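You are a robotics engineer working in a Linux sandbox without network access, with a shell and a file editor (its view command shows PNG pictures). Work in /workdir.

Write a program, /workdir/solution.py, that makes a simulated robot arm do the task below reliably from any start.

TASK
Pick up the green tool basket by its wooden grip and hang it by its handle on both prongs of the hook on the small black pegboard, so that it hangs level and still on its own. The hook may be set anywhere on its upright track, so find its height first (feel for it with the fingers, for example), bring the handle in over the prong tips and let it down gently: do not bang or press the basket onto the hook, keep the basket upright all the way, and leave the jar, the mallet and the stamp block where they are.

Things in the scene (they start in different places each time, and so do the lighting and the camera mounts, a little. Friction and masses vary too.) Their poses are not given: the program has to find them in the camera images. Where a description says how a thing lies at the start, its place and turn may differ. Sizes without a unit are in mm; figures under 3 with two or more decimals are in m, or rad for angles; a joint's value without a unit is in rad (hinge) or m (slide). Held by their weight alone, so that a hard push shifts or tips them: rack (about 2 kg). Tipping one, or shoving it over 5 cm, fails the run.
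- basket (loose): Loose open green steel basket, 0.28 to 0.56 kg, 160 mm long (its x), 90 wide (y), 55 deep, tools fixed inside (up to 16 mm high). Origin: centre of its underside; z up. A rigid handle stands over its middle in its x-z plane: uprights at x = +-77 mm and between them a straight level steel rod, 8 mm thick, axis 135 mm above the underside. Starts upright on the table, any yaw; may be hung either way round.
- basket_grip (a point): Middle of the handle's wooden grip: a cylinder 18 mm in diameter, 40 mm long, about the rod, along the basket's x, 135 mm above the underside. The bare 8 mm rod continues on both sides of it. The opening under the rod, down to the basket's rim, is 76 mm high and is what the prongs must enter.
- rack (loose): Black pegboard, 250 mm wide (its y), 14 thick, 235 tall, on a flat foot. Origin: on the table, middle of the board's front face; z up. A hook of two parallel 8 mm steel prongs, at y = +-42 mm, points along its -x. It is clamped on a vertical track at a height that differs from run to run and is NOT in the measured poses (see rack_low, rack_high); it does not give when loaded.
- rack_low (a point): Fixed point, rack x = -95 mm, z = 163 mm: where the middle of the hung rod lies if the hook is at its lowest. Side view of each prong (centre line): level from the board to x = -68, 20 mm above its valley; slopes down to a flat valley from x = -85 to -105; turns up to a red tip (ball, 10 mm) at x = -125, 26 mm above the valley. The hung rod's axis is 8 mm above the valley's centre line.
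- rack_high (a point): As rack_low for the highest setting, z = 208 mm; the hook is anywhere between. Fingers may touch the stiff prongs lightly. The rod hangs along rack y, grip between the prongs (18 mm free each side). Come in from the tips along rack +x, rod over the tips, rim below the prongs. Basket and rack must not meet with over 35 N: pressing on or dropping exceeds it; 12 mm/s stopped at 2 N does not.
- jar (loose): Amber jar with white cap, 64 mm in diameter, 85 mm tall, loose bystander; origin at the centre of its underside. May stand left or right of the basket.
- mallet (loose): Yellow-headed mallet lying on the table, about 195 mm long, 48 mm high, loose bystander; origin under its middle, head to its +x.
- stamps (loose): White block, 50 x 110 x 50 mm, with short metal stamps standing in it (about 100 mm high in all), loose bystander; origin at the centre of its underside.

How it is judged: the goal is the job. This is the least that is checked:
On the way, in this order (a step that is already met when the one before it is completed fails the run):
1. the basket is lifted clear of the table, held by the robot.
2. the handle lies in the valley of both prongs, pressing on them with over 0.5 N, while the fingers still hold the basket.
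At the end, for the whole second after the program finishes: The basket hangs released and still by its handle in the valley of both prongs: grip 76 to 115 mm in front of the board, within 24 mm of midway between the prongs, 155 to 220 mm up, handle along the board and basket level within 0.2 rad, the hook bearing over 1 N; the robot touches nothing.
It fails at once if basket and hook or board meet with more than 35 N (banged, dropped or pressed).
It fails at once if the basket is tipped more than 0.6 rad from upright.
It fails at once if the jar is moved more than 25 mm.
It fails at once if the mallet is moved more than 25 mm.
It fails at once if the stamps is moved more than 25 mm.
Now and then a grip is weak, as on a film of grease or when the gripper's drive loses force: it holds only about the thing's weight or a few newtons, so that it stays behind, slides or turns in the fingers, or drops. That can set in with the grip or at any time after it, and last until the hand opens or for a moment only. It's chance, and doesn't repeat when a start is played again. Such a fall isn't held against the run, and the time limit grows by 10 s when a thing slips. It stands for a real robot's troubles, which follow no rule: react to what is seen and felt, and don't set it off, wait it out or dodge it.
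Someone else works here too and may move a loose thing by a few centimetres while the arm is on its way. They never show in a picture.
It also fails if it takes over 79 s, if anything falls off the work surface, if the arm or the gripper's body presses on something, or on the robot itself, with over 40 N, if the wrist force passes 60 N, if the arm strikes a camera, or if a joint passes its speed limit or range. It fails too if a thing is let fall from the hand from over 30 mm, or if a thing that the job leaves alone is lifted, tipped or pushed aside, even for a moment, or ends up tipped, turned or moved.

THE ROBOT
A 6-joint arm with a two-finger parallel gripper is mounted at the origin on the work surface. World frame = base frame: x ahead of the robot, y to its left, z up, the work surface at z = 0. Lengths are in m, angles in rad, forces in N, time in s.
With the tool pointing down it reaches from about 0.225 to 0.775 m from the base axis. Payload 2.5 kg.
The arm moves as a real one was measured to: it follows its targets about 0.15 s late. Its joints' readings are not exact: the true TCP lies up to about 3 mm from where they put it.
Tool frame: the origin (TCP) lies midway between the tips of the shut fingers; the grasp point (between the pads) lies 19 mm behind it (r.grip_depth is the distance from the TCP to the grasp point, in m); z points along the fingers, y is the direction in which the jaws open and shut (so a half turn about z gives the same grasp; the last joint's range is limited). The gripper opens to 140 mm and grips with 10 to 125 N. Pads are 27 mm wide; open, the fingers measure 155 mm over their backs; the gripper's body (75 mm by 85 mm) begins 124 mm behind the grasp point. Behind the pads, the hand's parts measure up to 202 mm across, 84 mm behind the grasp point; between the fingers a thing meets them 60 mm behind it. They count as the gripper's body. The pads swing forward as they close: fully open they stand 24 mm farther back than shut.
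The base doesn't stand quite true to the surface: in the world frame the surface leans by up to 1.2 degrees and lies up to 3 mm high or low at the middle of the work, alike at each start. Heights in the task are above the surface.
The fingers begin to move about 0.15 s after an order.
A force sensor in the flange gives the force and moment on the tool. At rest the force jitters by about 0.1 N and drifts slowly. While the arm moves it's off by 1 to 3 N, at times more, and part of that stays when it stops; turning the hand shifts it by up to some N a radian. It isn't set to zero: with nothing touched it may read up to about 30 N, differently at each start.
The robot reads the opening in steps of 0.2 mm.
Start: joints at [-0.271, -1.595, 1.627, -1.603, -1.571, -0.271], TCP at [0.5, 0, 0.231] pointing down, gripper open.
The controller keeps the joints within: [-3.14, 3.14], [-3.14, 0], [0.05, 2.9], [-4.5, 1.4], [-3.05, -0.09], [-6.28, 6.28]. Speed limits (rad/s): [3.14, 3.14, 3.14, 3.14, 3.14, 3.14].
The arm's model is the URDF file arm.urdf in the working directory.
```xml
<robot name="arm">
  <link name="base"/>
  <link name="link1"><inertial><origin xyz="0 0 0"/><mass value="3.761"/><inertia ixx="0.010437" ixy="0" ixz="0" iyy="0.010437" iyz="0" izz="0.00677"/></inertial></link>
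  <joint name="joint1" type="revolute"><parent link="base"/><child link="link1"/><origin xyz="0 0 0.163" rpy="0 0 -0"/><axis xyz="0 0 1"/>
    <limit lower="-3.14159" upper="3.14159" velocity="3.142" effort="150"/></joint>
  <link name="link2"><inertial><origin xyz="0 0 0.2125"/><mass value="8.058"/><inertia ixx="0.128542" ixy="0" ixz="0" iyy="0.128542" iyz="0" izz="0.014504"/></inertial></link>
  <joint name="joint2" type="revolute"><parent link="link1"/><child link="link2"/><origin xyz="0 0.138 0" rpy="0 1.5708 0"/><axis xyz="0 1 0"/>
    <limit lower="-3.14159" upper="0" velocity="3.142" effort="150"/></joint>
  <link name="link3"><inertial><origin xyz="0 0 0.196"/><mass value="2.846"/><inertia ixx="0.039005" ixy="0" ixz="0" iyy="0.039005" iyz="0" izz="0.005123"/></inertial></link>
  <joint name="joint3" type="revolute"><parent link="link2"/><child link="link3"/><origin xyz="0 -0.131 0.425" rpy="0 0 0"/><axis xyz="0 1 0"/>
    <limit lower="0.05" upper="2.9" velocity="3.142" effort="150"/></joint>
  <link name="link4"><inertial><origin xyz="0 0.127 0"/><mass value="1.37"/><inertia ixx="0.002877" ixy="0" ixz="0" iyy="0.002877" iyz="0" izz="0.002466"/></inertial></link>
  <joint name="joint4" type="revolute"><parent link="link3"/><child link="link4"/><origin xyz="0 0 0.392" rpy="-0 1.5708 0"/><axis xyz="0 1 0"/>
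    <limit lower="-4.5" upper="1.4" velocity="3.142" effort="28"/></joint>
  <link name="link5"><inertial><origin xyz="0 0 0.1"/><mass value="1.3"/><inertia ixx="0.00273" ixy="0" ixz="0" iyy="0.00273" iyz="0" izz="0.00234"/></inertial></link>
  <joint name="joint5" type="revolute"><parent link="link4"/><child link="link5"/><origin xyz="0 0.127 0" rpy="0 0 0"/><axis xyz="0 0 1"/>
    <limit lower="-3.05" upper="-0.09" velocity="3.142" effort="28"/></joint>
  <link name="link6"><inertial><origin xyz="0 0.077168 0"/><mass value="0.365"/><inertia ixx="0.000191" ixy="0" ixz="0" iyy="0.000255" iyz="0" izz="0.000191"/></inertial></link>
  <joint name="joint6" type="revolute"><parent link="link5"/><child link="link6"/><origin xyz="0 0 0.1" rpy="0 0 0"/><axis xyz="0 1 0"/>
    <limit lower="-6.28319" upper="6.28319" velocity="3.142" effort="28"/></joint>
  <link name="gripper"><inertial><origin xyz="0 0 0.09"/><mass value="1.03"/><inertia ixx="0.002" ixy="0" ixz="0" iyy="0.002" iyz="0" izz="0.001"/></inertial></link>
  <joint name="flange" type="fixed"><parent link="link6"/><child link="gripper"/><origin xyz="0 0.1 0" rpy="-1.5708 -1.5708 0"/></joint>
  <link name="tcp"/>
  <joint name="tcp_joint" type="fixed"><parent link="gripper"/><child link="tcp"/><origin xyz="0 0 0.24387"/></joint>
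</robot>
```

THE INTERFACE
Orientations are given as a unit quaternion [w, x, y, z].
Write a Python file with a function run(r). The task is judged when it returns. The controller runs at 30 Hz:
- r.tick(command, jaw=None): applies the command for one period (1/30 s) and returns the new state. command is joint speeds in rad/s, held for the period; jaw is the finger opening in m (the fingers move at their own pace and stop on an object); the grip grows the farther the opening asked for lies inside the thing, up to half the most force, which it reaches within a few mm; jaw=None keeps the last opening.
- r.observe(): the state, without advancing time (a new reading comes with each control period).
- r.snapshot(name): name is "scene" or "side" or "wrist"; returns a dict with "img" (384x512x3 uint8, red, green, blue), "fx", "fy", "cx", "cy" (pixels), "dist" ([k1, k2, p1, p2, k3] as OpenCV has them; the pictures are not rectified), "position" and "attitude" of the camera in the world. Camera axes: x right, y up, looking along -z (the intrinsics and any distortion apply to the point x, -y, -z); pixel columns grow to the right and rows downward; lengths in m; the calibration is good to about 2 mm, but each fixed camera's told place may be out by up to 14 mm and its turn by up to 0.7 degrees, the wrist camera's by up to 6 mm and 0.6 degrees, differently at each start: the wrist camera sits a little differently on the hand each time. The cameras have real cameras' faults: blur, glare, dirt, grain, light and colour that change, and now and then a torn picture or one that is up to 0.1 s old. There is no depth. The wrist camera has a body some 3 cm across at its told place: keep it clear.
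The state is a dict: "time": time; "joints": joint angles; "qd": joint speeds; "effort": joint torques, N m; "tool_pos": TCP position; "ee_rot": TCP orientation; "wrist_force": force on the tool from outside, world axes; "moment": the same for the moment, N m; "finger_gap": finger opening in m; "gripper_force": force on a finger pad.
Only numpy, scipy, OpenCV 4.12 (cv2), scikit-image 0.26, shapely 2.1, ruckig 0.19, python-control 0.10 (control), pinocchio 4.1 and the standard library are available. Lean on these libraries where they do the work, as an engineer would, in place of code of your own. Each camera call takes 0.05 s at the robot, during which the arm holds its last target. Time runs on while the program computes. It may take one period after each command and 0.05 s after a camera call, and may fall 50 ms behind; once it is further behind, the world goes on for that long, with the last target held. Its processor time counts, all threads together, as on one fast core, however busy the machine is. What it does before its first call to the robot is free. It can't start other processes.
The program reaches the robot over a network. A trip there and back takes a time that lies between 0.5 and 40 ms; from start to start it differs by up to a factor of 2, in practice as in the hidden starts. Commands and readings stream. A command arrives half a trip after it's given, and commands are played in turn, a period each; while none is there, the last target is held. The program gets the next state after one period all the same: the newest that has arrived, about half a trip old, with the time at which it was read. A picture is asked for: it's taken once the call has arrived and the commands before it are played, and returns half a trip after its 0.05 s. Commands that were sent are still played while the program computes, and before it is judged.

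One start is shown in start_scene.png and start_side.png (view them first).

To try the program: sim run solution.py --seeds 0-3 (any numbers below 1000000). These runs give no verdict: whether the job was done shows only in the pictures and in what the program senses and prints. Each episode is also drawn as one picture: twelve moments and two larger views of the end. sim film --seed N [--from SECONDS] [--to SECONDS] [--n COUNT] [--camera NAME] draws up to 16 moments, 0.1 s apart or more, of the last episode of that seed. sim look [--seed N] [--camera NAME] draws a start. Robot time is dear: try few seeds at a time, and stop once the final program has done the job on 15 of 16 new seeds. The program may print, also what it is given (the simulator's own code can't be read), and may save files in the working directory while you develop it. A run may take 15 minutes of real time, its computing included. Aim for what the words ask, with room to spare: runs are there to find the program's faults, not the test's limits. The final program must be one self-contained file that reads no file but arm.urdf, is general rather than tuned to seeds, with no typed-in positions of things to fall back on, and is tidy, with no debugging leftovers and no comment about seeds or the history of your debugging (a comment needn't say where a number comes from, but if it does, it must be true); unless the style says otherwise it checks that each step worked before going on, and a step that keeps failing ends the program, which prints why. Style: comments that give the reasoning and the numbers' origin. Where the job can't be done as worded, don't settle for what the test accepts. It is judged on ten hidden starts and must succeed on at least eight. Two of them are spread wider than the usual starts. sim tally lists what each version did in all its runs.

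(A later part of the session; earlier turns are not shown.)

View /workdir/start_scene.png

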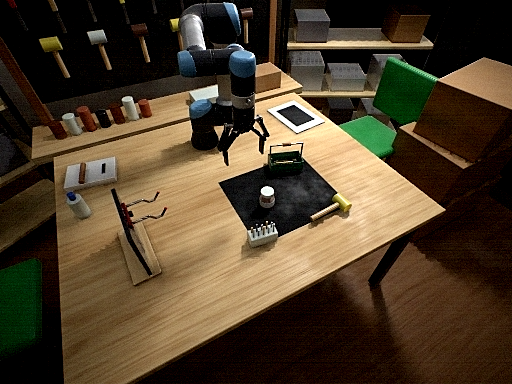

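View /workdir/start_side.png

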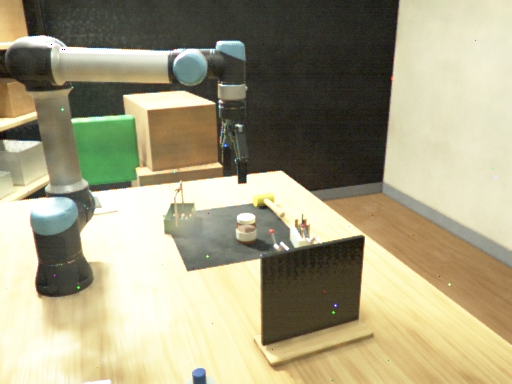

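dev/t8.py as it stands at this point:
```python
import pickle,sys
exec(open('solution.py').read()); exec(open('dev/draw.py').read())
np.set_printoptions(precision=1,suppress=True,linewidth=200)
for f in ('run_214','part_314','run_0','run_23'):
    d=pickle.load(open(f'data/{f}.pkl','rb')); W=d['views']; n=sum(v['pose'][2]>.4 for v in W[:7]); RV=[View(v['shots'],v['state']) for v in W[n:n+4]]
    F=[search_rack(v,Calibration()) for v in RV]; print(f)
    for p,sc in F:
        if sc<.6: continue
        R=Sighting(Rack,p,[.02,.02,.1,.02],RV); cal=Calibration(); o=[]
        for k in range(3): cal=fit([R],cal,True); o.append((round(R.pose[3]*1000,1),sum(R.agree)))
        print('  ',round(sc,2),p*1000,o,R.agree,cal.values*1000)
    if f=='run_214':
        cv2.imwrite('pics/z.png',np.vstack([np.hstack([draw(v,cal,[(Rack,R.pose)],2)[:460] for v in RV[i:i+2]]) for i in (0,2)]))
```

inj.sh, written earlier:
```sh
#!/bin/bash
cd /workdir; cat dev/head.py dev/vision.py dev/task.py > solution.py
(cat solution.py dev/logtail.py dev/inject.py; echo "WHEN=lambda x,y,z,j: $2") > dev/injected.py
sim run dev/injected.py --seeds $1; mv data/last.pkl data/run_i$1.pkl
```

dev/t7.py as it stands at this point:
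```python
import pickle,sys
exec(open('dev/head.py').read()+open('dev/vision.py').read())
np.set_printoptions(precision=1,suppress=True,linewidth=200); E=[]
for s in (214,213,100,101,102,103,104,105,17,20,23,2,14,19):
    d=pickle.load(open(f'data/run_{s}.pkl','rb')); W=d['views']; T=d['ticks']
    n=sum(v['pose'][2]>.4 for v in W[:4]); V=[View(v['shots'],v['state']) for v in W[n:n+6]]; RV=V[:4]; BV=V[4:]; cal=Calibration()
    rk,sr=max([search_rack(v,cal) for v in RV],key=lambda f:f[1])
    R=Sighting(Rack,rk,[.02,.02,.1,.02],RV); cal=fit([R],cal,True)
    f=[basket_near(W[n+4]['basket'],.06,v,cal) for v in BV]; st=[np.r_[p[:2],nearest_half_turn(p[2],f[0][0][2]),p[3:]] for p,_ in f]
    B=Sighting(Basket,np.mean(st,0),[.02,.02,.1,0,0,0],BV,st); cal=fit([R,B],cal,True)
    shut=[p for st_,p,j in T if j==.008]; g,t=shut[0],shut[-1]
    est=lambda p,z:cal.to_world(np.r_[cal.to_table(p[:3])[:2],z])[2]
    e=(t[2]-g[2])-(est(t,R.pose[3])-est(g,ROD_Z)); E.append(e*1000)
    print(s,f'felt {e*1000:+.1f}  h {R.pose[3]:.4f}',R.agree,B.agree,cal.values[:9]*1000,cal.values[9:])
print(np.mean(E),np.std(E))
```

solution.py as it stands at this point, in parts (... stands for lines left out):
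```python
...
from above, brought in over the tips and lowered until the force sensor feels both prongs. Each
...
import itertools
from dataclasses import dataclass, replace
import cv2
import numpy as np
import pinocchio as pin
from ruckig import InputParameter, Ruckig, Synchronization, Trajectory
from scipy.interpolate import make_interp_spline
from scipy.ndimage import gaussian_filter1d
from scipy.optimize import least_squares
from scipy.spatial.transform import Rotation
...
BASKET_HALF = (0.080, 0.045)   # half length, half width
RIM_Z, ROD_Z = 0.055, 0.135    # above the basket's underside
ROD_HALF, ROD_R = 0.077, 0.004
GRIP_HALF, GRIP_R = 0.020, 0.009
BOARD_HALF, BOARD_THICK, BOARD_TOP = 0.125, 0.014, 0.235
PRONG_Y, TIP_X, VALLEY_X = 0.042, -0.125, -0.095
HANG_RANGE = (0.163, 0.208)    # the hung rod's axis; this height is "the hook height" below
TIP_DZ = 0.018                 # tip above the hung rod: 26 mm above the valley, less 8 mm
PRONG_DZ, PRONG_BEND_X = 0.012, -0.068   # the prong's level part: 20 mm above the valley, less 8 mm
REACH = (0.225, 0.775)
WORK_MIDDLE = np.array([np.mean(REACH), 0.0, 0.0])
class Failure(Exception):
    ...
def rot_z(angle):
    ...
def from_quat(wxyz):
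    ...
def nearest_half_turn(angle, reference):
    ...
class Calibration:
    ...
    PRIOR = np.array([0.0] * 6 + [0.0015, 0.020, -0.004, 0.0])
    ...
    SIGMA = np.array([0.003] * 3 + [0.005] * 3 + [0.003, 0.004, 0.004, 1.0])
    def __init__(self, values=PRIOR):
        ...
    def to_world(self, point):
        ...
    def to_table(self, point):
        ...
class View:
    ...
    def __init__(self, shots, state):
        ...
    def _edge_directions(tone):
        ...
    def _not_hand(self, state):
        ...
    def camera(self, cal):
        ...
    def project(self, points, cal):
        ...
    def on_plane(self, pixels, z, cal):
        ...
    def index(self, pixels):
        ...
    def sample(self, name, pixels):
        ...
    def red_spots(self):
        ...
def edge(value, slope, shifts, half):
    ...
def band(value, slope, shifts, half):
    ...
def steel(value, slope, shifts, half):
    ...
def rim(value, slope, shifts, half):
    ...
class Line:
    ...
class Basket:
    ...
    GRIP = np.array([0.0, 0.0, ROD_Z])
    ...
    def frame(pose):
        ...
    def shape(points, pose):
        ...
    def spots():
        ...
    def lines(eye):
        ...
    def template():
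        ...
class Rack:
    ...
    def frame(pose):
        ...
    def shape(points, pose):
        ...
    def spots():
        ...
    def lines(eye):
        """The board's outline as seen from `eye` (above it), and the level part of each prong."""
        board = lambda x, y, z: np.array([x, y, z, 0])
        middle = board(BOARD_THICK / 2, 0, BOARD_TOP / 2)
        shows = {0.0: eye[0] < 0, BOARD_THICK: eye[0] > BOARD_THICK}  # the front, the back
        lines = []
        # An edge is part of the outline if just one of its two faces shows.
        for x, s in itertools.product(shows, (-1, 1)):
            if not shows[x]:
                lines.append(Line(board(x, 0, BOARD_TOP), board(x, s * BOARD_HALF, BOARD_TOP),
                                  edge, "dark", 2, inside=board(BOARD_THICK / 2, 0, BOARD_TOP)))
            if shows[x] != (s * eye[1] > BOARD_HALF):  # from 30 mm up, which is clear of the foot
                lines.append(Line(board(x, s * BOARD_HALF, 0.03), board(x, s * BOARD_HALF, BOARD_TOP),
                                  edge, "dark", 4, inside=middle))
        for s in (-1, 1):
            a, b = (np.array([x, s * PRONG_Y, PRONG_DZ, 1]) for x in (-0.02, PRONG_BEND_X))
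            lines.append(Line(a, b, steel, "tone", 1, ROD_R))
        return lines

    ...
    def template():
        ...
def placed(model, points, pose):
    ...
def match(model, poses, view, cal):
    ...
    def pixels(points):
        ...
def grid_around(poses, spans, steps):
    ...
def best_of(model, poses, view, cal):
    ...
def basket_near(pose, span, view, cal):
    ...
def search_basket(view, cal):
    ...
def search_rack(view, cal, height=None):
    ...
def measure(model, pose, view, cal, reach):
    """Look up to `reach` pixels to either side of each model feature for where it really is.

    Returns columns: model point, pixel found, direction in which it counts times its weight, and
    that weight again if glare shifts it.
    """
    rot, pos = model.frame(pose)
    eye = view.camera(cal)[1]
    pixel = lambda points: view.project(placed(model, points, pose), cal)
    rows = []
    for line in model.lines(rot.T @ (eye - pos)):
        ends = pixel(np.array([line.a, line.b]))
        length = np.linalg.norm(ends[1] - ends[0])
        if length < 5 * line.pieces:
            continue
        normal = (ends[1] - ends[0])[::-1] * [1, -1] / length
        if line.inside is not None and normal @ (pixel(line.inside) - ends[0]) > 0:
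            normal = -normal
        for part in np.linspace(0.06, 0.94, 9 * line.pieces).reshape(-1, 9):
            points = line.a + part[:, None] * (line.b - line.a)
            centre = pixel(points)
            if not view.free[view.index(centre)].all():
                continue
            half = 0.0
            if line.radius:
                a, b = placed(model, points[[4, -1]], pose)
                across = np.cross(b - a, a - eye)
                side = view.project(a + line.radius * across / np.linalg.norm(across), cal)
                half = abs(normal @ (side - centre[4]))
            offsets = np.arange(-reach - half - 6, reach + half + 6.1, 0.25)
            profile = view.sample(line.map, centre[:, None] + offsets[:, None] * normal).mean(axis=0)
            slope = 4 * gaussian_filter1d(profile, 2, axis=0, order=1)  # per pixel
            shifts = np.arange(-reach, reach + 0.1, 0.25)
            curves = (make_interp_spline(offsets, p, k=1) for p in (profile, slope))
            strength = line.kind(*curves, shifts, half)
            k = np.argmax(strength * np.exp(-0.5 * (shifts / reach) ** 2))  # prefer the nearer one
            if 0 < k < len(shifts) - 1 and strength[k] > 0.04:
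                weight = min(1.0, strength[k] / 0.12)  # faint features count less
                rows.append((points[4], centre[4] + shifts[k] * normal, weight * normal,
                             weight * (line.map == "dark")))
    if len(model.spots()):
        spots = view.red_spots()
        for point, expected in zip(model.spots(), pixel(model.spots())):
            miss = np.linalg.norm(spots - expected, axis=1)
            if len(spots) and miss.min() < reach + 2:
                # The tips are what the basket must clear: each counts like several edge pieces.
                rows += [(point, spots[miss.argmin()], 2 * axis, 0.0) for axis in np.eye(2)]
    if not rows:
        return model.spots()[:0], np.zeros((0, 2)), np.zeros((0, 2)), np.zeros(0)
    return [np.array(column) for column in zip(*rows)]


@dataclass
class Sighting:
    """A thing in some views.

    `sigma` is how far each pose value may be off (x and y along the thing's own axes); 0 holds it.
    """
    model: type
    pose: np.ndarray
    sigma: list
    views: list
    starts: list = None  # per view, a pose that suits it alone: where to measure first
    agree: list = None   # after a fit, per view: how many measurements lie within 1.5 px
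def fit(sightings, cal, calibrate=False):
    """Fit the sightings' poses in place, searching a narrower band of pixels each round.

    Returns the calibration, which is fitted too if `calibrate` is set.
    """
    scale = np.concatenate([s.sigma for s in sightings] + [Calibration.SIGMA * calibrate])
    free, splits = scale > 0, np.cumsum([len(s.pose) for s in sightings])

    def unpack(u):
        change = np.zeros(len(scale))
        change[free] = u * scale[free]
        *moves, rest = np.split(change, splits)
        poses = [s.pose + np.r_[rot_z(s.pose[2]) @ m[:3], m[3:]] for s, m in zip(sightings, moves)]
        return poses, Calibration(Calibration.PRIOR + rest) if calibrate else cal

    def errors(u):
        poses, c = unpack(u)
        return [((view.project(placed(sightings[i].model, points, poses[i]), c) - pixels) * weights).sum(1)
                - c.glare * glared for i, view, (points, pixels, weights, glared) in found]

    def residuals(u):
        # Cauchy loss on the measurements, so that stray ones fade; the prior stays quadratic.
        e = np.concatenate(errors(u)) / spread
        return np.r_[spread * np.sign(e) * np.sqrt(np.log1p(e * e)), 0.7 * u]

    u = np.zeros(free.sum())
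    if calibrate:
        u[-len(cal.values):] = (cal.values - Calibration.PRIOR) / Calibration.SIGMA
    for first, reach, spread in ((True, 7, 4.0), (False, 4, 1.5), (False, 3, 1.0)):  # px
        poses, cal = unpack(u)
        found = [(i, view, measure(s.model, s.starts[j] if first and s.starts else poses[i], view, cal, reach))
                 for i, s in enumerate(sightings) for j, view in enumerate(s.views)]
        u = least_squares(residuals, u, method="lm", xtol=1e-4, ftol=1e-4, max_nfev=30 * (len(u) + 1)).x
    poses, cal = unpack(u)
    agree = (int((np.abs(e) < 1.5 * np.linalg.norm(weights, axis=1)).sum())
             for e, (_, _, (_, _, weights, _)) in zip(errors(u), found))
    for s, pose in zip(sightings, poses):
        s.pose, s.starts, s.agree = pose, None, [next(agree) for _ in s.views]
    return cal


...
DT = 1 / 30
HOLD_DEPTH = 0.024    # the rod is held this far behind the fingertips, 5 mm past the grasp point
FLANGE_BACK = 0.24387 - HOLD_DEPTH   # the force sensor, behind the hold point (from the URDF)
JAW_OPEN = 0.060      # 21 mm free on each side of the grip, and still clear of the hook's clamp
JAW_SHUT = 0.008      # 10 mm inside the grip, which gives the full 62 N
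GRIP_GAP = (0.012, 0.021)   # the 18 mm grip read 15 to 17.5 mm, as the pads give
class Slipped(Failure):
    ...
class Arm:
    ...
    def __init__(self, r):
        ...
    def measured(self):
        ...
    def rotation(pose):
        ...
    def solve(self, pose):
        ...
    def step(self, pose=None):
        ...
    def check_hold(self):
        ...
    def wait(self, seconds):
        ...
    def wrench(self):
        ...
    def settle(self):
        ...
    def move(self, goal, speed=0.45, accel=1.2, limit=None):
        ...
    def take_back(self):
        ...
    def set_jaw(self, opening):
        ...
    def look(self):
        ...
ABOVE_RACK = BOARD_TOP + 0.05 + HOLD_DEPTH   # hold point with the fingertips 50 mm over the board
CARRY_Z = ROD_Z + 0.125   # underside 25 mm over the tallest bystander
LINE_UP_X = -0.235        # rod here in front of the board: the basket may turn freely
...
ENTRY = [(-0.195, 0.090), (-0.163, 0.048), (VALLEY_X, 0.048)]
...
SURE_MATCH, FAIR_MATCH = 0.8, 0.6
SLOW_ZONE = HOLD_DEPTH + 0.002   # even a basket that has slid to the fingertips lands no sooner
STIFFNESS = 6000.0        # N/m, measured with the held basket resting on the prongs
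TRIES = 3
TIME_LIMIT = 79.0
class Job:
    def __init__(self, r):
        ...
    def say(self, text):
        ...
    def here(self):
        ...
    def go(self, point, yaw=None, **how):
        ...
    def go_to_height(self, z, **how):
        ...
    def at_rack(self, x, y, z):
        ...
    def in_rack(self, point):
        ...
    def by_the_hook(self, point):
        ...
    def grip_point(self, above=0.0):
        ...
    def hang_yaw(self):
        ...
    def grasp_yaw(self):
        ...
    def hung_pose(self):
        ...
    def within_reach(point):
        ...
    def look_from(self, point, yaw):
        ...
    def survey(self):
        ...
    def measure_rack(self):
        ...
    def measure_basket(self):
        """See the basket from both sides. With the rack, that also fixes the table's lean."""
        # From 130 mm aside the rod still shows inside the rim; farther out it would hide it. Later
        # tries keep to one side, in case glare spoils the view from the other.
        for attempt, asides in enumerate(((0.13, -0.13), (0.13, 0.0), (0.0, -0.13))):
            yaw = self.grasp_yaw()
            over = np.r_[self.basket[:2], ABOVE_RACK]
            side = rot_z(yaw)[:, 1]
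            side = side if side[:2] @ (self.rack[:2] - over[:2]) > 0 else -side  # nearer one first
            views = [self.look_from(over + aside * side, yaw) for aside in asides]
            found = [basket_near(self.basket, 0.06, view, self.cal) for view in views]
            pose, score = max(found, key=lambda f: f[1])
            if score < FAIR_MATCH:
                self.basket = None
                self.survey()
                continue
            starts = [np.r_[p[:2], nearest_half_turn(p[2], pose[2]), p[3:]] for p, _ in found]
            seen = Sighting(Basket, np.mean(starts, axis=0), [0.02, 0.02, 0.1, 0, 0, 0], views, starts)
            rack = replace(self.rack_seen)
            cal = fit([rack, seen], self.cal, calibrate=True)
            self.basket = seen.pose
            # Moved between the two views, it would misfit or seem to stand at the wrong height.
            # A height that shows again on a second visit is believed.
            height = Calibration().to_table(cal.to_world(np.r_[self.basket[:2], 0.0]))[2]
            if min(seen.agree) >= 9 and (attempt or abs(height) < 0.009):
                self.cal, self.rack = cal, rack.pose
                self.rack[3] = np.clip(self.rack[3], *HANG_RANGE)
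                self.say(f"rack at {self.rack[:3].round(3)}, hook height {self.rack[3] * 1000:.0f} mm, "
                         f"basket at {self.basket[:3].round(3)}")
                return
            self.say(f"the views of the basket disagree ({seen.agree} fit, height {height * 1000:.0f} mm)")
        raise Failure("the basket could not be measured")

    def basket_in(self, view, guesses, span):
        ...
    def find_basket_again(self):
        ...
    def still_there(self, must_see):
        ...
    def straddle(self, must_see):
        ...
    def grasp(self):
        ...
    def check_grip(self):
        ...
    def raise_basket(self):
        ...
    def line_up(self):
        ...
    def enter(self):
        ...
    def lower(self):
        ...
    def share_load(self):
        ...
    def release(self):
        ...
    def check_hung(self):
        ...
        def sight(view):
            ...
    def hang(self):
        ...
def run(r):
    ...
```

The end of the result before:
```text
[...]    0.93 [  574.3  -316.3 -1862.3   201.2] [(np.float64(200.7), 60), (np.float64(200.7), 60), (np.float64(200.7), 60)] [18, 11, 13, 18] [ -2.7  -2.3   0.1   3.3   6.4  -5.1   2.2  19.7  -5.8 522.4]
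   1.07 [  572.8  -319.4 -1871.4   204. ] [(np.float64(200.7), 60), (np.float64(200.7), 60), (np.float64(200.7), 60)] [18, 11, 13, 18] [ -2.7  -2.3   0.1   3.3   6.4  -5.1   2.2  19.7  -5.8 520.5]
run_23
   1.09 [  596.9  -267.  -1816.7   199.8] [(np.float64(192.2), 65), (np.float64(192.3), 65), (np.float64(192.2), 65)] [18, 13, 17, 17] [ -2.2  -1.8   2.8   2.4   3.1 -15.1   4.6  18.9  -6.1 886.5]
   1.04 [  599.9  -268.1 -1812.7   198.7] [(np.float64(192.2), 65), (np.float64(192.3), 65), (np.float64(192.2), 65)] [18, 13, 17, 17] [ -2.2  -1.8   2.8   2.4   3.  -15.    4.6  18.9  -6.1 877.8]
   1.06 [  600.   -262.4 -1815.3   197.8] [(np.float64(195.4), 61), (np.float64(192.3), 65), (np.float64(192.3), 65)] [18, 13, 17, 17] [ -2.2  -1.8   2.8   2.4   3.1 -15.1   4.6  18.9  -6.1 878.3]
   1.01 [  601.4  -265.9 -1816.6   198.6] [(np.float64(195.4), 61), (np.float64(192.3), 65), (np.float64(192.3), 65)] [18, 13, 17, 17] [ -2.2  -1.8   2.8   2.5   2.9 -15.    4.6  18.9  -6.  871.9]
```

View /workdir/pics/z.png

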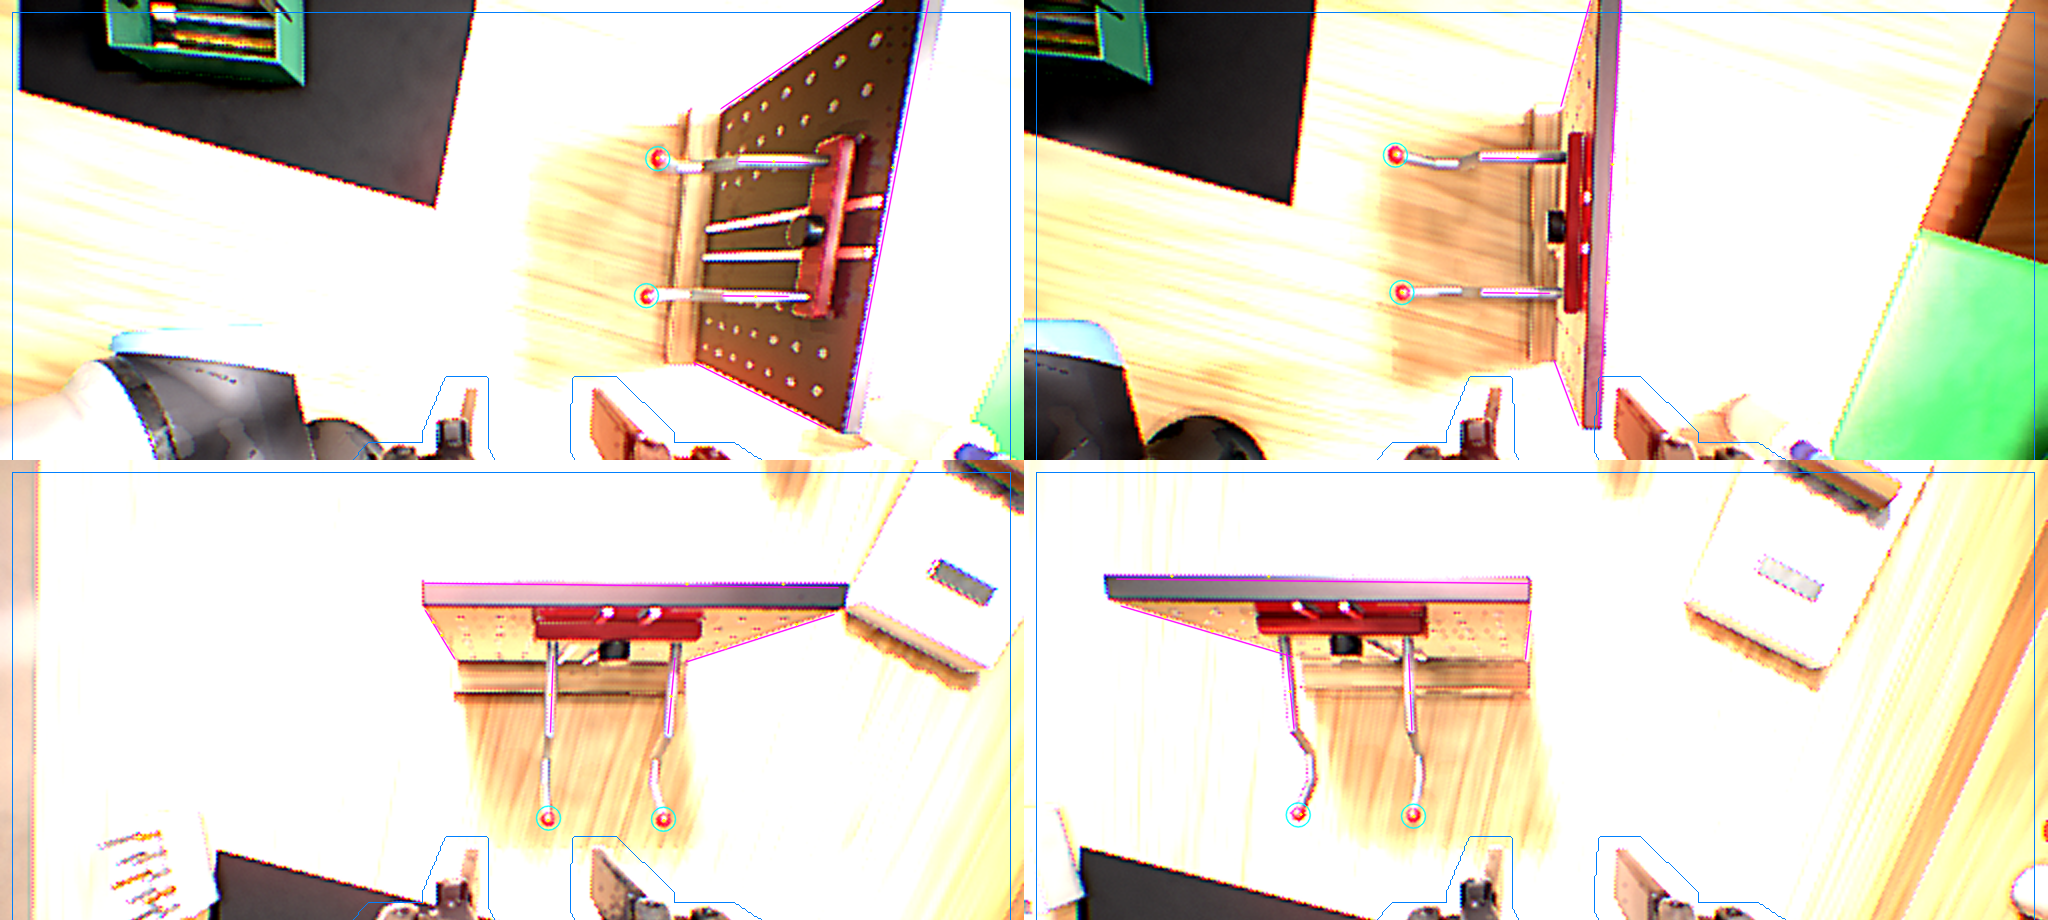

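```bash
cd /workdir; export OMP_NUM_THREADS=1; python3 - <<'E'
s=open('dev/vision.py').read()
a="            if not shows[x]:\n"
assert s.count(a)==1
s=s.replace(a,"            # Seen aslant, the top face can shine as white as the table, which hides its far edge.\n            if not shows[x] and abs(eye[0]) < 0.15:\n")
open('dev/vision.py','w').write(s)
E
cat dev/head.py dev/vision.py dev/task.py > solution.py; python3 dev/t7.py; python3 dev/t8.py | cut -c1-150 | head -9; python3 - <<'E'
import pickle,glob
exec(open('solution.py').read())
o=[]
for f in sorted(glob.glob('data/run_*')):
    d=pickle.load(open(f,'rb')); cal=Calibration(np.r_[d['cal'],.8][:10])
    for w in d['views']:
        if w['holding'] and w['pose'][2]>.25 and abs(np.hypot(*(w['pose']-np.r_[d['rack'],0,0])[:2])-.24)<.03:
            v=View(w['shots'],w['state']); p,_=max(best_of(Rack,d['rack'][None],v,cal),search_rack(v,cal,d['rack'][3]),key=lambda f:f[1]); S=Sighting(Rack,p,[.01,.01,.05,0],[v]); fit([S],cal)
            o.append((f[9:-4],S.agree[0],round(float(np.hypot(*(S.pose-d['rack'])[:2])*1000),1),round(float(S.pose[2]-d['rack'][2]),3)))
print(o)
E
```

```text
214 felt -7.3  h 0.1895 [13, 11, 13, 12] [8, 18] [ -1.5   3.2  -3.1   2.9  -2.2 -14.   -2.2   8.5  -3.7] [0.8]
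213 felt +1.6  h 0.1803 [14, 13, 18, 16] [16, 17] [ -2.4  -1.6   1.6  -2.9   4.7 -17.    3.4  23.1  -6.5] [0.8]
100 felt +0.1  h 0.2074 [14, 14, 14, 18] [20, 20] [ -1.1  -2.7   1.3   2.4   3.  -15.6   3.4  22.5  -4.1] [0.8]
101 felt -0.5  h 0.1775 [14, 17, 17, 18] [17, 19] [-1.  -2.   1.6  2.7  0.5 -4.6  3.5 22.6 -4. ] [0.8]
102 felt -1.2  h 0.1949 [14, 16, 18, 18] [20, 17] [-0.1  2.6 -0.7 -2.  -0.1 -7.9  0.2 21.1 -4.8] [0.7]
103 felt -0.4  h 0.2021 [13, 10, 15, 18] [18, 19] [ -3.6  -2.6   0.4   1.1   2.1 -12.    2.4  21.4  -4.3] [0.8]
104 felt -1.8  h 0.1815 [14, 18, 17, 18] [20, 17] [  0.7  -2.6   1.   -1.4  -0.3 -11.1   3.1  21.4  -4.1] [1.1]
105 felt -0.9  h 0.1813 [14, 16, 18, 16] [18, 19] [-4.8  1.1  1.9 -0.4 -1.3 -4.5  3.1 22.3 -6.7] [0.8]
17 felt -1.7  h 0.1739 [14, 18, 16, 18] [17, 17] [ -0.1   2.2   3.5  -3.    1.1 -16.3   4.4  21.   -5.8] [0.7]
20 felt -0.3  h 0.1834 [14, 17, 17, 18] [20, 17] [-0.2 -0.6  2.1  1.5  2.  -8.9  3.6 23.4 -3.6] [0.7]
23 felt +5.6  h 0.1920 [14, 13, 17, 17] [18, 16] [ -2.5  -1.8   3.3   2.5   4.  -14.5   5.1  23.   -5.2] [1.]
2 felt -1.6  h 0.1883 [14, 17, 18, 18] [19, 18] [ -2.7  -3.9   0.6   1.2   1.5 -14.9   3.   16.4  -3.9] [0.8]
14 felt -2.6  h 0.1936 [14, 17, 18, 15] [20, 20] [ -1.6  -2.1   0.5  -0.3   3.4 -11.2   2.5  19.9  -5.9] [0.6]
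19 felt -4.0  h 0.1790 [14, 18, 18, 18] [13, 17] [  1.   -0.6   0.5  -2.8   6.4 -16.3   2.2  18.6  -6.6] [0.7]
-1.0721770686092689 2.731081531175184
run_214
   0.92 [  369.4  -360.2 -1318.6   189.2] [(np.float64(180.8), 51), (np.float64(180.7), 51), (np.float64(180.7), 51)] [13, 12, 13, 13] [  -1.8    1.  
   0.95 [  374.7  -361.7 -1346.    186. ] [(np.float64(180.7), 51), (np.float64(180.5), 51), (np.float64(180.9), 51)] [13, 12, 13, 13] [  -1.9    1.  
   1.06 [  366.5  -360.6 -1339.1   187.5] [(np.float64(180.6), 51), (np.float64(180.5), 51), (np.float64(180.8), 51)] [13, 12, 13, 13] [  -1.9    1.  
   1.02 [  366.2  -362.6 -1353.    178.4] [(np.float64(180.7), 51), (np.float64(180.9), 51), (np.float64(180.8), 51)] [13, 12, 13, 13] [  -1.9    1.  
part_314
   1.0 [  613.9  -356.3 -1547.    173.5] [(np.float64(170.8), 48), (np.float64(170.8), 48), (np.float64(170.9), 48)] [14, 4, 13, 17] [  0.1   0.8   2.
   1.06 [  617.5  -360.2 -1544.5   174.8] [(np.float64(170.9), 48), (np.float64(170.8), 48), (np.float64(170.8), 48)] [14, 4, 13, 17] [  0.    0.9   2
run_0
[('1', 14, 0.1, 0.002), ('100', 14, 0.6, 0.005), ('101', 14, 1.9, 0.002), ('102', 14, 0.7, 0.002), ('103', 14, 0.4, 0.0), ('104', 14, 0.5, -0.0), ('105', 14, 0.3, -0.0), ('14', 14, 0.8, 0.001), ('17', 13, 0.5, -0.003), ('19', 14, 0.5, 0.003), ('2', 14, 0.5, 0.002), ('20', 14, 2.0, -0.001), ('213', 14, 0.5, -0.001), ('214', 14, 2.1, -0.002), ('23', 14, 1.7, 0.001), ('6', 14, 0.3, -0.002), ('i3', 13, 0.6, -0.003), ('i4', 14, 1.1, 0.001), ('i4', 14, 1.4, 0.001), ('i5', 13, 1.8, 0.001), ('i7', 14, 1.1, 0.002)]
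```

```bash
cd /workdir; export OMP_NUM_THREADS=1; python3 - <<'E'
def rep(a,b):
    global s
    assert s.count(a)==1,a
    s=s.replace(a,b)
s=open('dev/vision.py').read()
rep("    starts: list = None  # per view, a pose that suits it alone: where to measure first\n","")
rep("for first, reach, spread in ((True, 7, 4.0), (False, 4, 1.5), (False, 3, 1.0)):","for reach, spread in ((7, 4.0), (4, 1.5), (3, 1.0)):")
rep('''s.starts[j] if first and s.starts else poses[i], view, cal, reach))
                 for i, s in enumerate(sightings) for j, view in enumerate(s.views)]''','''poses[i], view, cal, reach))
                 for i, s in enumerate(sightings) for view in s.views]''')
rep("s.pose, s.starts, s.agree = pose, None, [","s.pose, s.agree = pose, [")
open('dev/vision.py','w').write(s)
s=open('dev/task.py').read()
a=s.index("            pose, score = max(found, key"); b=s.index("            self.basket = seen.pose\n            # Moved")
s=s[:a]+'''            if max(score for _, score in found) < FAIR_MATCH:
                self.basket = None
                self.survey()
                continue
            fits = []
            for pose, _ in found:  # either view's search may be a little off: keep the better fit
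                rack, seen = replace(self.rack_seen), Sighting(Basket, pose, [0.02, 0.02, 0.1, 0, 0, 0], views)
                fits.append((fit([rack, seen], self.cal, calibrate=True), rack, seen))
            cal, rack, seen = max(fits, key=lambda f: sum(f[2].agree))
'''+s[b:]
open('dev/task.py','w').write(s)
s=open('dev/t7.py').read()
rep("    B=Sighting(Basket,np.mean(st,0),[.02,.02,.1,0,0,0],BV,st); cal=fit([R,B],cal,True)\n","""    F=[]
    for p,_ in f:
        R2=replace(R); B=Sighting(Basket,p,[.02,.02,.1,0,0,0],BV); F.append((fit([R2,B],cal,True),R2,B))
    cal,R,B=max(F,key=lambda f:sum(f[2].agree))
""")
open('dev/t7.py','w').write(s)
E
cat dev/head.py dev/vision.py dev/task.py > solution.py; python3 dev/t7.py | cut -c1-60
```

```text
214 felt +5.4  h 0.1808 [13, 12, 13, 13] [15, 17] [ -1.7   1
213 felt +1.6  h 0.1803 [14, 13, 18, 16] [16, 17] [ -2.4  -1
100 felt +0.1  h 0.2074 [14, 14, 14, 18] [20, 20] [ -1.1  -2
101 felt -0.6  h 0.1777 [14, 17, 17, 18] [17, 19] [-1.1 -1.9
102 felt -1.2  h 0.1950 [14, 16, 18, 18] [19, 18] [-0.2  2.6
103 felt -0.4  h 0.2021 [13, 10, 15, 18] [18, 19] [ -3.7  -2
104 felt -1.8  h 0.1816 [14, 18, 17, 18] [20, 18] [  0.6  -2
105 felt -1.0  h 0.1815 [14, 15, 18, 16] [18, 19] [-4.9  1.1
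17 felt -1.7  h 0.1738 [14, 18, 16, 18] [17, 17] [ -0.    2.
20 felt -0.5  h 0.1834 [14, 17, 17, 18] [20, 17] [-0.2 -0.5 
23 felt +5.6  h 0.1920 [14, 13, 17, 17] [19, 16] [ -2.5  -1.
2 felt -1.5  h 0.1883 [14, 17, 18, 18] [19, 18] [ -2.7  -3.9
14 felt -2.7  h 0.1936 [14, 17, 18, 15] [20, 20] [ -1.7  -2.
19 felt -3.5  h 0.1790 [14, 18, 18, 18] [13, 18] [  0.9  -0.
-0.17318007032990754 2.5841356682736873
```

```bash
cd /workdir; md5sum solution.py; sim run solution.py --seeds 400-407 | grep -v drawn;  sim run solution.py --seeds 408-415 | grep -v "seed 4.. drawn.*_40[0-9]"
```

```text
992664d9743604d8b131f4842d44c9f1  solution.py
seed 400: ran (43.22 s, 1.81 s of it while the program computed)
  peaks (forces smoothed over 0.04 s; joint_speed as a share of its limit): {'wrist_N': 6.27, 'joint_speed': 0.69}
  printed:
     18.8 s  rack at [ 0.516 -0.246 -1.641], hook height 175 mm, basket at [ 0.521  0.091 -0.002]
     23.6 s  lifted the basket, 4.4 N
     35.4 s  both prongs carry it: 4.6 N, 9 mm off centre
     35.4 s  felt the hook +2 mm from the height seen
     41.9 s  done: grip 94 mm from the board, -0 mm off centre, askew by 0.02 rad
seed 401: ran (37.83 s, 1.65 s of it while the program computed)
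  peaks (forces smoothed over 0.04 s; joint_speed as a share of its limit): {'wrist_N': 5.57, 'joint_speed': 0.72}; upsets: ['basket was moved 19 mm at 12.9 s']
  printed:
     11.7 s  rack at [ 0.463 -0.26  -1.357], hook height 205 mm, basket at [0.477 0.182 0.25 ]
     13.4 s  the basket is 19 mm from where it was
     17.4 s  lifted the basket, 3.8 N
     30.1 s  both prongs carry it: 4.0 N, 11 mm off centre
     30.1 s  felt the hook -1 mm from the height seen
     36.5 s  done: grip 94 mm from the board, +2 mm off centre, askew by 0.03 rad
seed 402: ran (41.24 s, 1.72 s of it while the program computed)
  peaks (forces smoothed over 0.04 s; joint_speed as a share of its limit): {'wrist_N': 4.2, 'joint_speed': 0.67}; upsets: ['basket was moved 20 mm at 14.4 s']
  printed:
     13.5 s  rack at [ 0.552 -0.344 -1.681], hook height 202 mm, basket at [ 0.475  0.442 -0.713]
     15.4 s  the basket is 22 mm from where it was
     19.4 s  lifted the basket, 3.3 N
     33.4 s  both prongs carry it: 3.7 N, 7 mm off centre
     33.4 s  felt the hook +0 mm from the height seen
     39.9 s  done: grip 96 mm from the board, +2 mm off centre, askew by 0.01 rad
seed 403: ran (38.52 s, 1.88 s of it while the program computed)
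  peaks (forces smoothed over 0.04 s; joint_speed as a share of its limit): {'wrist_N': 6.33, 'joint_speed': 0.7}; upsets: ['basket was moved 28 mm at 13.4 s']
  printed:
     12.2 s  rack at [ 0.535 -0.28  -1.333], hook height 191 mm, basket at [0.556 0.213 1.048]
     14.1 s  the basket is 26 mm from where it was
     18.1 s  lifted the basket, 5.9 N
     30.8 s  both prongs carry it: 5.7 N, 3 mm off centre
     30.8 s  felt the hook +0 mm from the height seen
     37.2 s  done: grip 96 mm from the board, +1 mm off centre, askew by 0.01 rad
seed 404: ran (42.56 s, 2.27 s of it while the program computed)
  peaks (forces smoothed over 0.04 s; joint_speed as a share of its limit): {'wrist_N': 5.0, 'joint_speed': 0.67}; upsets: ['basket was moved 27 mm at 12.5 s']
  printed:
     11.2 s  rack at [ 0.618 -0.286 -1.538], hook height 181 mm, basket at [ 0.538  0.175 -0.802]
     13.2 s  the basket is 29 mm from where it was
     14.2 s  the basket is 14 mm from where it was
     15.2 s  the basket is 12 mm from where it was
     15.2 s  the basket does not stay put
     22.1 s  lifted the basket, 4.9 N
     34.5 s  both prongs carry it: 5.1 N, 11 mm off centre
     34.5 s  felt the hook +2 mm from the height seen
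     41.3 s  done: grip 96 mm from the board, +3 mm off centre, askew by 0.01 rad
seed 405: ran (36.61 s, 1.68 s of it while the program computed)
  peaks (forces smoothed over 0.04 s; joint_speed as a share of its limit): {'wrist_N': 5.95, 'joint_speed': 0.69}
  printed:
     11.4 s  rack at [ 0.573 -0.301 -1.341], hook height 191 mm, basket at [ 0.628  0.121 -0.304]
     16.4 s  lifted the basket, 5.6 N
     29.0 s  both prongs carry it: 5.7 N, 10 mm off centre
     29.0 s  felt the hook -1 mm from the height seen
     35.3 s  done: grip 95 mm from the board, +1 mm off centre, askew by 0.04 rad
seed 406: ran (36.42 s, 1.62 s of it while the program computed)
  peaks (forces smoothed over 0.04 s; joint_speed as a share of its limit): {'wrist_N': 5.33, 'joint_speed': 0.7}
  printed:
     11.3 s  rack at [ 0.475 -0.322 -1.578], hook height 206 mm, basket at [ 0.647  0.027 -1.176]
     16.2 s  lifted the basket, 5.0 N
     28.8 s  both prongs carry it: 5.2 N, 2 mm off centre
     28.8 s  felt the hook +1 mm from the height seen
     35.1 s  done: grip 96 mm from the board, -0 mm off centre, askew by 0.01 rad
seed 407: ran (37.44 s, 1.66 s of it while the program computed)
  peaks (forces smoothed over 0.04 s; joint_speed as a share of its limit): {'wrist_N': 5.65, 'joint_speed': 0.71}
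  printed:
     11.8 s  rack at [ 0.446 -0.288 -1.573], hook height 166 mm, basket at [ 0.61   0.256 -1.402]
     16.7 s  lifted the basket, 4.7 N
     29.5 s  both prongs carry it: 5.0 N, 13 mm off centre
     29.5 s  felt the hook +0 mm from the height seen
     36.1 s  done: grip 95 mm from the board, +1 mm off centre, askew by 0.05 rad
8 run
seed 408: ran (42.16 s, 1.61 s of it while the program computed)
  peaks (forces smoothed over 0.04 s; joint_speed as a share of its limit): {'wrist_N': 4.93, 'joint_speed': 0.69}; upsets: ['basket was moved 26 mm at 14.9 s']
  printed:
     14.0 s  rack at [ 0.43  -0.41  -1.857], hook height 185 mm, basket at [0.399 0.447 1.435]
     15.8 s  the basket is 27 mm from where it was
     19.7 s  lifted the basket, 3.5 N
     33.9 s  both prongs carry it: 3.7 N, 3 mm off centre
     33.9 s  felt the hook -1 mm from the height seen
     40.9 s  done: grip 96 mm from the board, +2 mm off centre, askew by 0.01 rad
seed 409: ran (37.81 s, 1.45 s of it while the program computed)
  peaks (forces smoothed over 0.04 s; joint_speed as a share of its limit): {'wrist_N': 5.49, 'joint_speed': 0.71}
  printed:
     11.8 s  rack at [ 0.488 -0.323 -1.347], hook height 171 mm, basket at [ 0.574  0.342 -0.295]
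     16.6 s  lifted the basket, 3.7 N
     29.7 s  both prongs carry it: 3.9 N, 14 mm off centre
     29.7 s  felt the hook +2 mm from the height seen
     36.5 s  done: grip 96 mm from the board, +1 mm off centre, askew by 0.01 rad
seed 410: ran (37.3 s, 1.48 s of it while the program computed)
  peaks (forces smoothed over 0.04 s; joint_speed as a share of its limit): {'wrist_N': 4.74, 'joint_speed': 0.66}
  printed:
     11.7 s  rack at [ 0.625 -0.245 -1.598], hook height 183 mm, basket at [0.581 0.326 0.488]
     16.6 s  lifted the basket, 4.5 N
     29.7 s  both prongs carry it: 4.8 N, 12 mm off centre
     29.7 s  felt the hook -1 mm from the height seen
     36.0 s  done: grip 97 mm from the board, +1 mm off centre, askew by 0.03 rad
seed 411: ran (46.38 s, 1.95 s of it while the program computed)
  peaks (forces smoothed over 0.04 s; joint_speed as a share of its limit): {'wrist_N': 5.19, 'joint_speed': 0.69}; upsets: ['basket was moved 29 mm at 14.2 s']
  printed:
     12.9 s  rack at [ 0.555 -0.352 -1.42 ], hook height 205 mm, basket at [ 0.454 -0.039 -0.374]
     14.8 s  the basket is 31 mm from where it was
     19.1 s  the grip is weak (pads 16 N, carrying 2.3 N)
     26.2 s  lifted the basket, 4.9 N
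     38.8 s  both prongs carry it: 5.2 N, 11 mm off centre
     38.8 s  felt the hook -3 mm from the height seen
     45.1 s  done: grip 95 mm from the board, +3 mm off centre, askew by 0.01 rad
seed 412: ran (37.0 s, 1.48 s of it while the program computed)
  peaks (forces smoothed over 0.04 s; joint_speed as a share of its limit): {'wrist_N': 6.09, 'joint_speed': 0.65}
  printed:
     11.7 s  rack at [ 0.607 -0.274 -1.805], hook height 193 mm, basket at [0.538 0.252 0.203]
     16.6 s  lifted the basket, 5.8 N
     29.2 s  both prongs carry it: 5.7 N, 5 mm off centre
     29.2 s  felt the hook -0 mm from the height seen
     35.7 s  done: grip 96 mm from the board, +1 mm off centre, askew by 0.01 rad
seed 413: ran (37.67 s, 1.53 s of it while the program computed)
  peaks (forces smoothed over 0.04 s; joint_speed as a share of its limit): {'wrist_N': 5.73, 'joint_speed': 0.67}; upsets: ['basket was moved 29 mm at 13.1 s']
  printed:
     12.0 s  rack at [ 0.499 -0.333 -1.824], hook height 208 mm, basket at [0.646 0.125 0.44 ]
     13.7 s  the basket is 29 mm from where it was
     17.7 s  lifted the basket, 5.7 N
     30.1 s  both prongs carry it: 5.7 N, 8 mm off centre
     30.1 s  felt the hook -0 mm from the height seen
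     36.4 s  done: grip 95 mm from the board, +0 mm off centre, askew by 0.02 rad
seed 414: ran (38.62 s, 1.61 s of it while the program computed)
  peaks (forces smoothed over 0.04 s; joint_speed as a share of its limit): {'wrist_N': 6.46, 'joint_speed': 0.7}
  printed:
     12.9 s  rack at [ 0.453 -0.399 -1.566], hook height 183 mm, basket at [ 0.493 -0.02  -1.066]
     16.2 s  the close picture is unclear; going by the one before
     17.8 s  lifted the basket, 5.6 N
     30.6 s  both prongs carry it: 5.8 N, 3 mm off centre
     30.6 s  felt the hook -1 mm from the height seen
     37.3 s  done: grip 97 mm from the board, +2 mm off centre, askew by 0.01 rad
seed 415: ran (38.44 s, 1.49 s of it while the program computed)
  peaks (forces smoothed over 0.04 s; joint_speed as a share of its limit): {'wrist_N': 6.17, 'joint_speed': 0.67}
  printed:
     13.4 s  rack at [ 0.596 -0.402 -1.538], hook height 201 mm, basket at [0.632 0.086 0.327]
     18.2 s  lifted the basket, 5.7 N
     30.8 s  both prongs carry it: 5.8 N, 3 mm off centre
     30.8 s  felt the hook +0 mm from the height seen
     37.1 s  done: grip 89 mm from the board, +1 mm off centre, askew by 0.03 rad
seed 410 drawn, picture: /workdir/pics/film_87_410.png
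seed 411 drawn, picture: /workdir/pics/film_87_411.png
seed 412 drawn, picture: /workdir/pics/film_87_412.png
seed 413 drawn, picture: /workdir/pics/film_87_413.png
seed 414 drawn, picture: /workdir/pics/film_87_414.png
seed 415 drawn, picture: /workdir/pics/film_87_415.png
8 run
```

```bash
cd /workdir; python3 - <<'E'
import cv2,glob,numpy as np
ims=[]
for s in range(400,416):
    im=cv2.imread(glob.glob(f'pics/film_*_{s}.png')[0])
    end=im[700:960,170:470]; a,b=im[50:180,50:250],im[500:630,950:1150]
    t=np.hstack([np.vstack([a,b]),end]).copy(); cv2.putText(t,str(s),(205,20),0,.6,(0,0,255),2); ims.append(t)
cv2.imwrite('pics/ends.png',np.vstack([np.hstack(ims[i:i+4]) for i in range(0,16,4)]))
E
dev/inj.sh 8 "z>.25 and -.3<x" | grep -v "\[min\|\[cal"; md5sum solution.py; grep -n -i "seed\|debug\|pickle\|open(" solution.py; sim tally | tail -8
```

View /workdir/pics/ends.png

```text
seed 8: ran (46.25 s, 1.74 s of it while the program computed)
  peaks (forces smoothed over 0.04 s; joint_speed as a share of its limit): {'wrist_N': 4.94, 'joint_speed': 0.71}; upsets: ['basket was moved 16 mm at 13.4 s']
  printed:
      3.700e+00  2.230e+01 -3.900e+00  9.894e+02] [[14, 15, 17, 18], [16, 16]] 0.2021
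      2.21e+01 -4.00e+00  9.62e+02] [[14, 15, 17, 18], [16, 17]] 0.202
     12.2 s  rack at [ 0.494 -0.305 -1.398], hook height 202 mm, basket at [0.48  0.025 1.362]
     13.9 s  the basket is 15 mm from where it was
     17.7 s  lifted the basket, 4.6 N
          [inject] 19.3667 -0.2988579022171146 0.013963327882613856 0.2722874016238904
     19.8 s  the basket slid out of the fingers
     26.3 s  lifted the basket, 4.8 N
     38.6 s  both prongs carry it: 5.0 N, 5 mm off centre
     38.6 s  felt the hook -0 mm from the height seen
     44.9 s  done: grip 95 mm from the board, +1 mm off centre, askew by 0.02 rad
          [guards] {20: 3.0, 10: 1.4, 3.5: 1.4, 4: 1.6, 2: 1.1}
seed 8 drawn, picture: /workdir/pics/film_88_8.png
1 run
992664d9743604d8b131f4842d44c9f1  solution.py
version 12, dev/logged.py: 6 runs, on seeds 100-105; peak wrist force 6 N, highest fall 0 mm, largest shift of a thing to be left alone 0 mm
version 13, solution.py: 16 runs, on seeds 200-215; peak wrist force 6 N, highest fall 0 mm, largest shift of a thing to be left alone 0 mm
version 14, dev/logged.py: 2 runs, on seeds 213-214; peak wrist force 6 N, highest fall 0 mm, largest shift of a thing to be left alone 0 mm
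version 15, solution.py: 16 runs, on seeds 300-315; peak wrist force 7 N, highest fall 0 mm, largest shift of a thing to be left alone 0 mm
version 16, dev/partial.py: 2 runs, on seeds 305,314; peak wrist force 2 N, highest fall 0 mm, largest shift of a thing to be left alone 0 mm
version 17, solution.py: 3 runs, on seeds 0,214,314; peak wrist force 6 N, highest fall 0 mm, largest shift of a thing to be left alone 0 mm
version 18, solution.py as it stands: 16 runs, on seeds 400-415; peak wrist force 6 N, highest fall 0 mm, largest shift of a thing to be left alone 0 mm
version 19, dev/injected.py: 1 runs, on seeds 8; peak wrist force 5 N, highest fall 108 mm, largest shift of a thing to be left alone 0 mm
```

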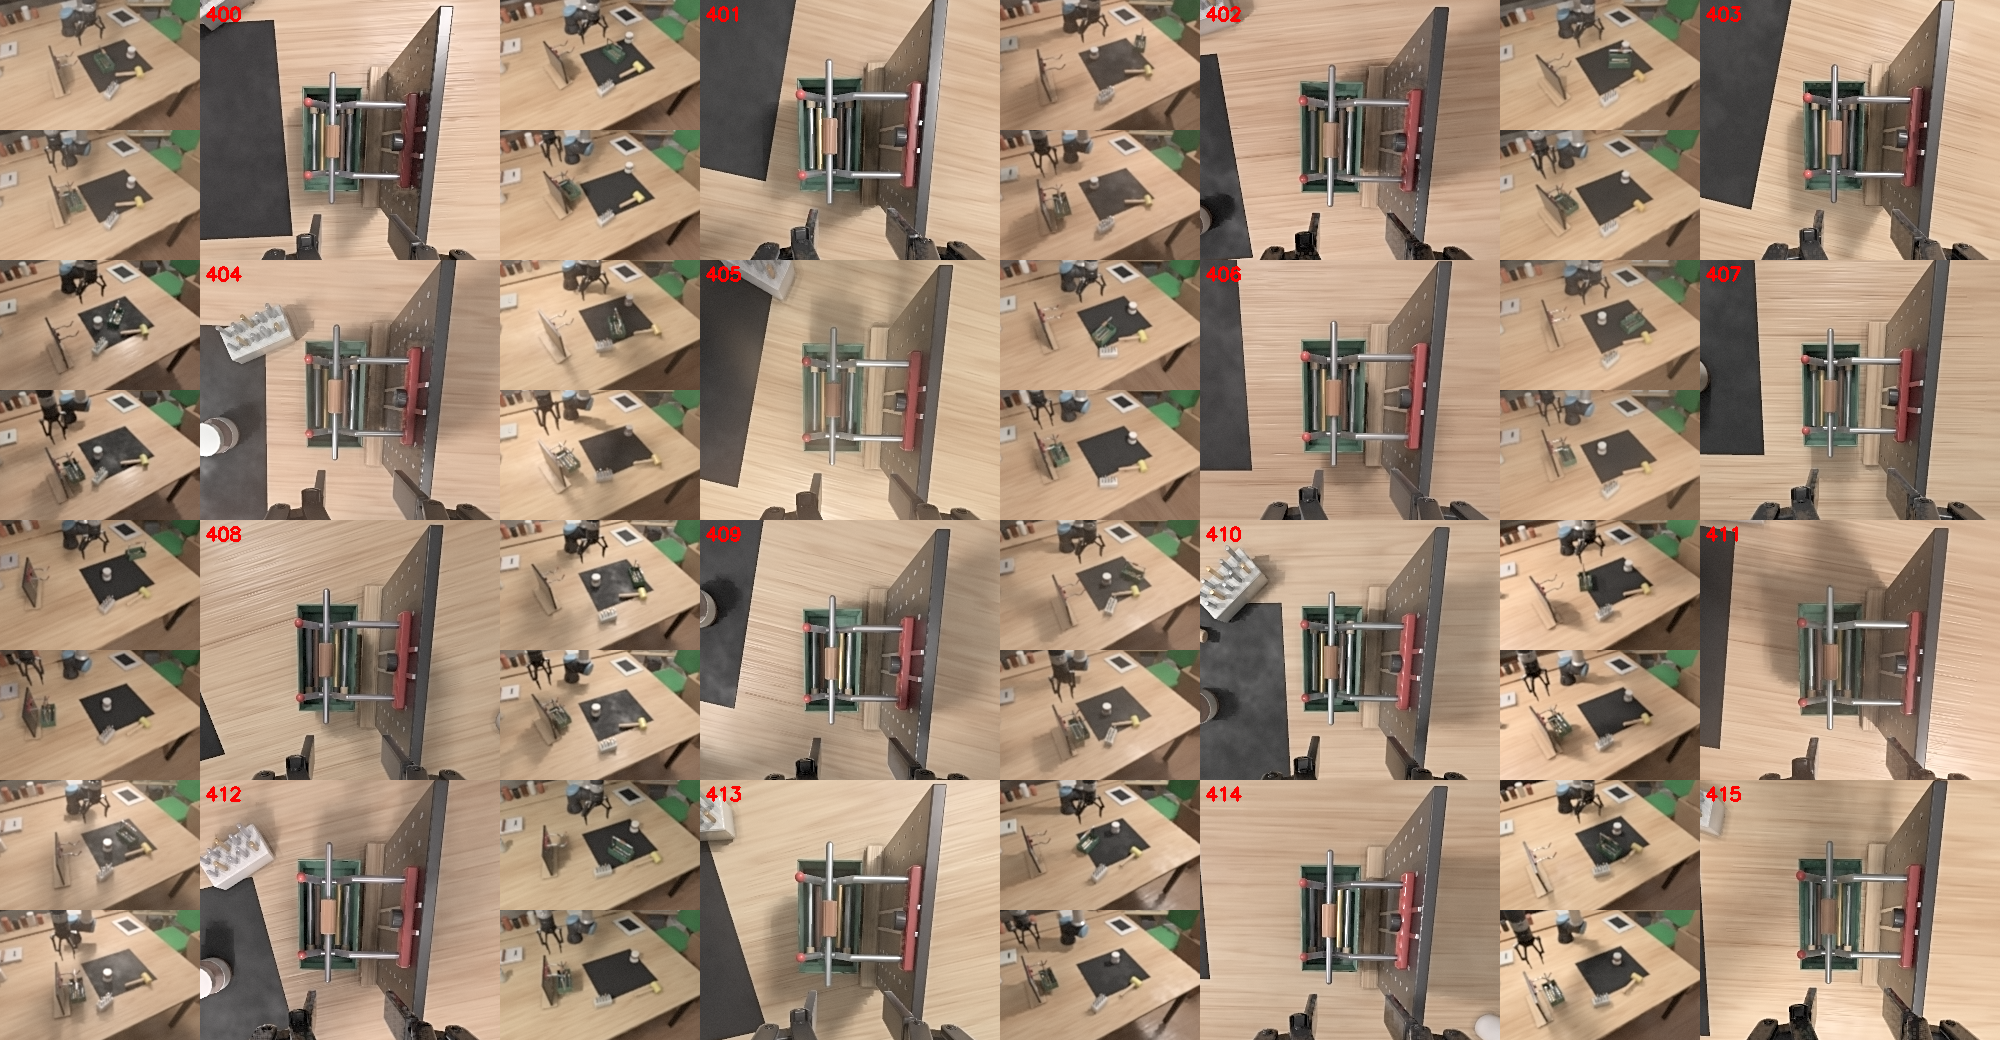

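```bash
cd /workdir; sim tally
```

```text
versions 1-7: 22 runs
version 8, dev/injected.py: 1 runs, on seeds 4; peak wrist force 6 N, highest fall 80 mm, largest shift of a thing to be left alone 0 mm
version 9, dev/injected.py: 1 runs, on seeds 5; peak wrist force 6 N, highest fall 27 mm, largest shift of a thing to be left alone 0 mm
version 10, dev/injected.py: 1 runs, on seeds 5; peak wrist force 6 N, highest fall 21 mm, largest shift of a thing to be left alone 0 mm
version 11, dev/injected.py: 1 runs, on seeds 7; peak wrist force 6 N, highest fall 27 mm, largest shift of a thing to be left alone 0 mm
version 12, dev/logged.py: 6 runs, on seeds 100-105; peak wrist force 6 N, highest fall 0 mm, largest shift of a thing to be left alone 0 mm
version 13, solution.py: 16 runs, on seeds 200-215; peak wrist force 6 N, highest fall 0 mm, largest shift of a thing to be left alone 0 mm
version 14, dev/logged.py: 2 runs, on seeds 213-214; peak wrist force 6 N, highest fall 0 mm, largest shift of a thing to be left alone 0 mm
version 15, solution.py: 16 runs, on seeds 300-315; peak wrist force 7 N, highest fall 0 mm, largest shift of a thing to be left alone 0 mm
version 16, dev/partial.py: 2 runs, on seeds 305,314; peak wrist force 2 N, highest fall 0 mm, largest shift of a thing to be left alone 0 mm
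version 17, solution.py: 3 runs, on seeds 0,214,314; peak wrist force 6 N, highest fall 0 mm, largest shift of a thing to be left alone 0 mm
version 18, solution.py as it stands: 16 runs, on seeds 400-415; peak wrist force 6 N, highest fall 0 mm, largest shift of a thing to be left alone 0 mm
version 19, dev/injected.py: 1 runs, on seeds 8; peak wrist force 5 N, highest fall 108 mm, largest shift of a thing to be left alone 0 mm
```

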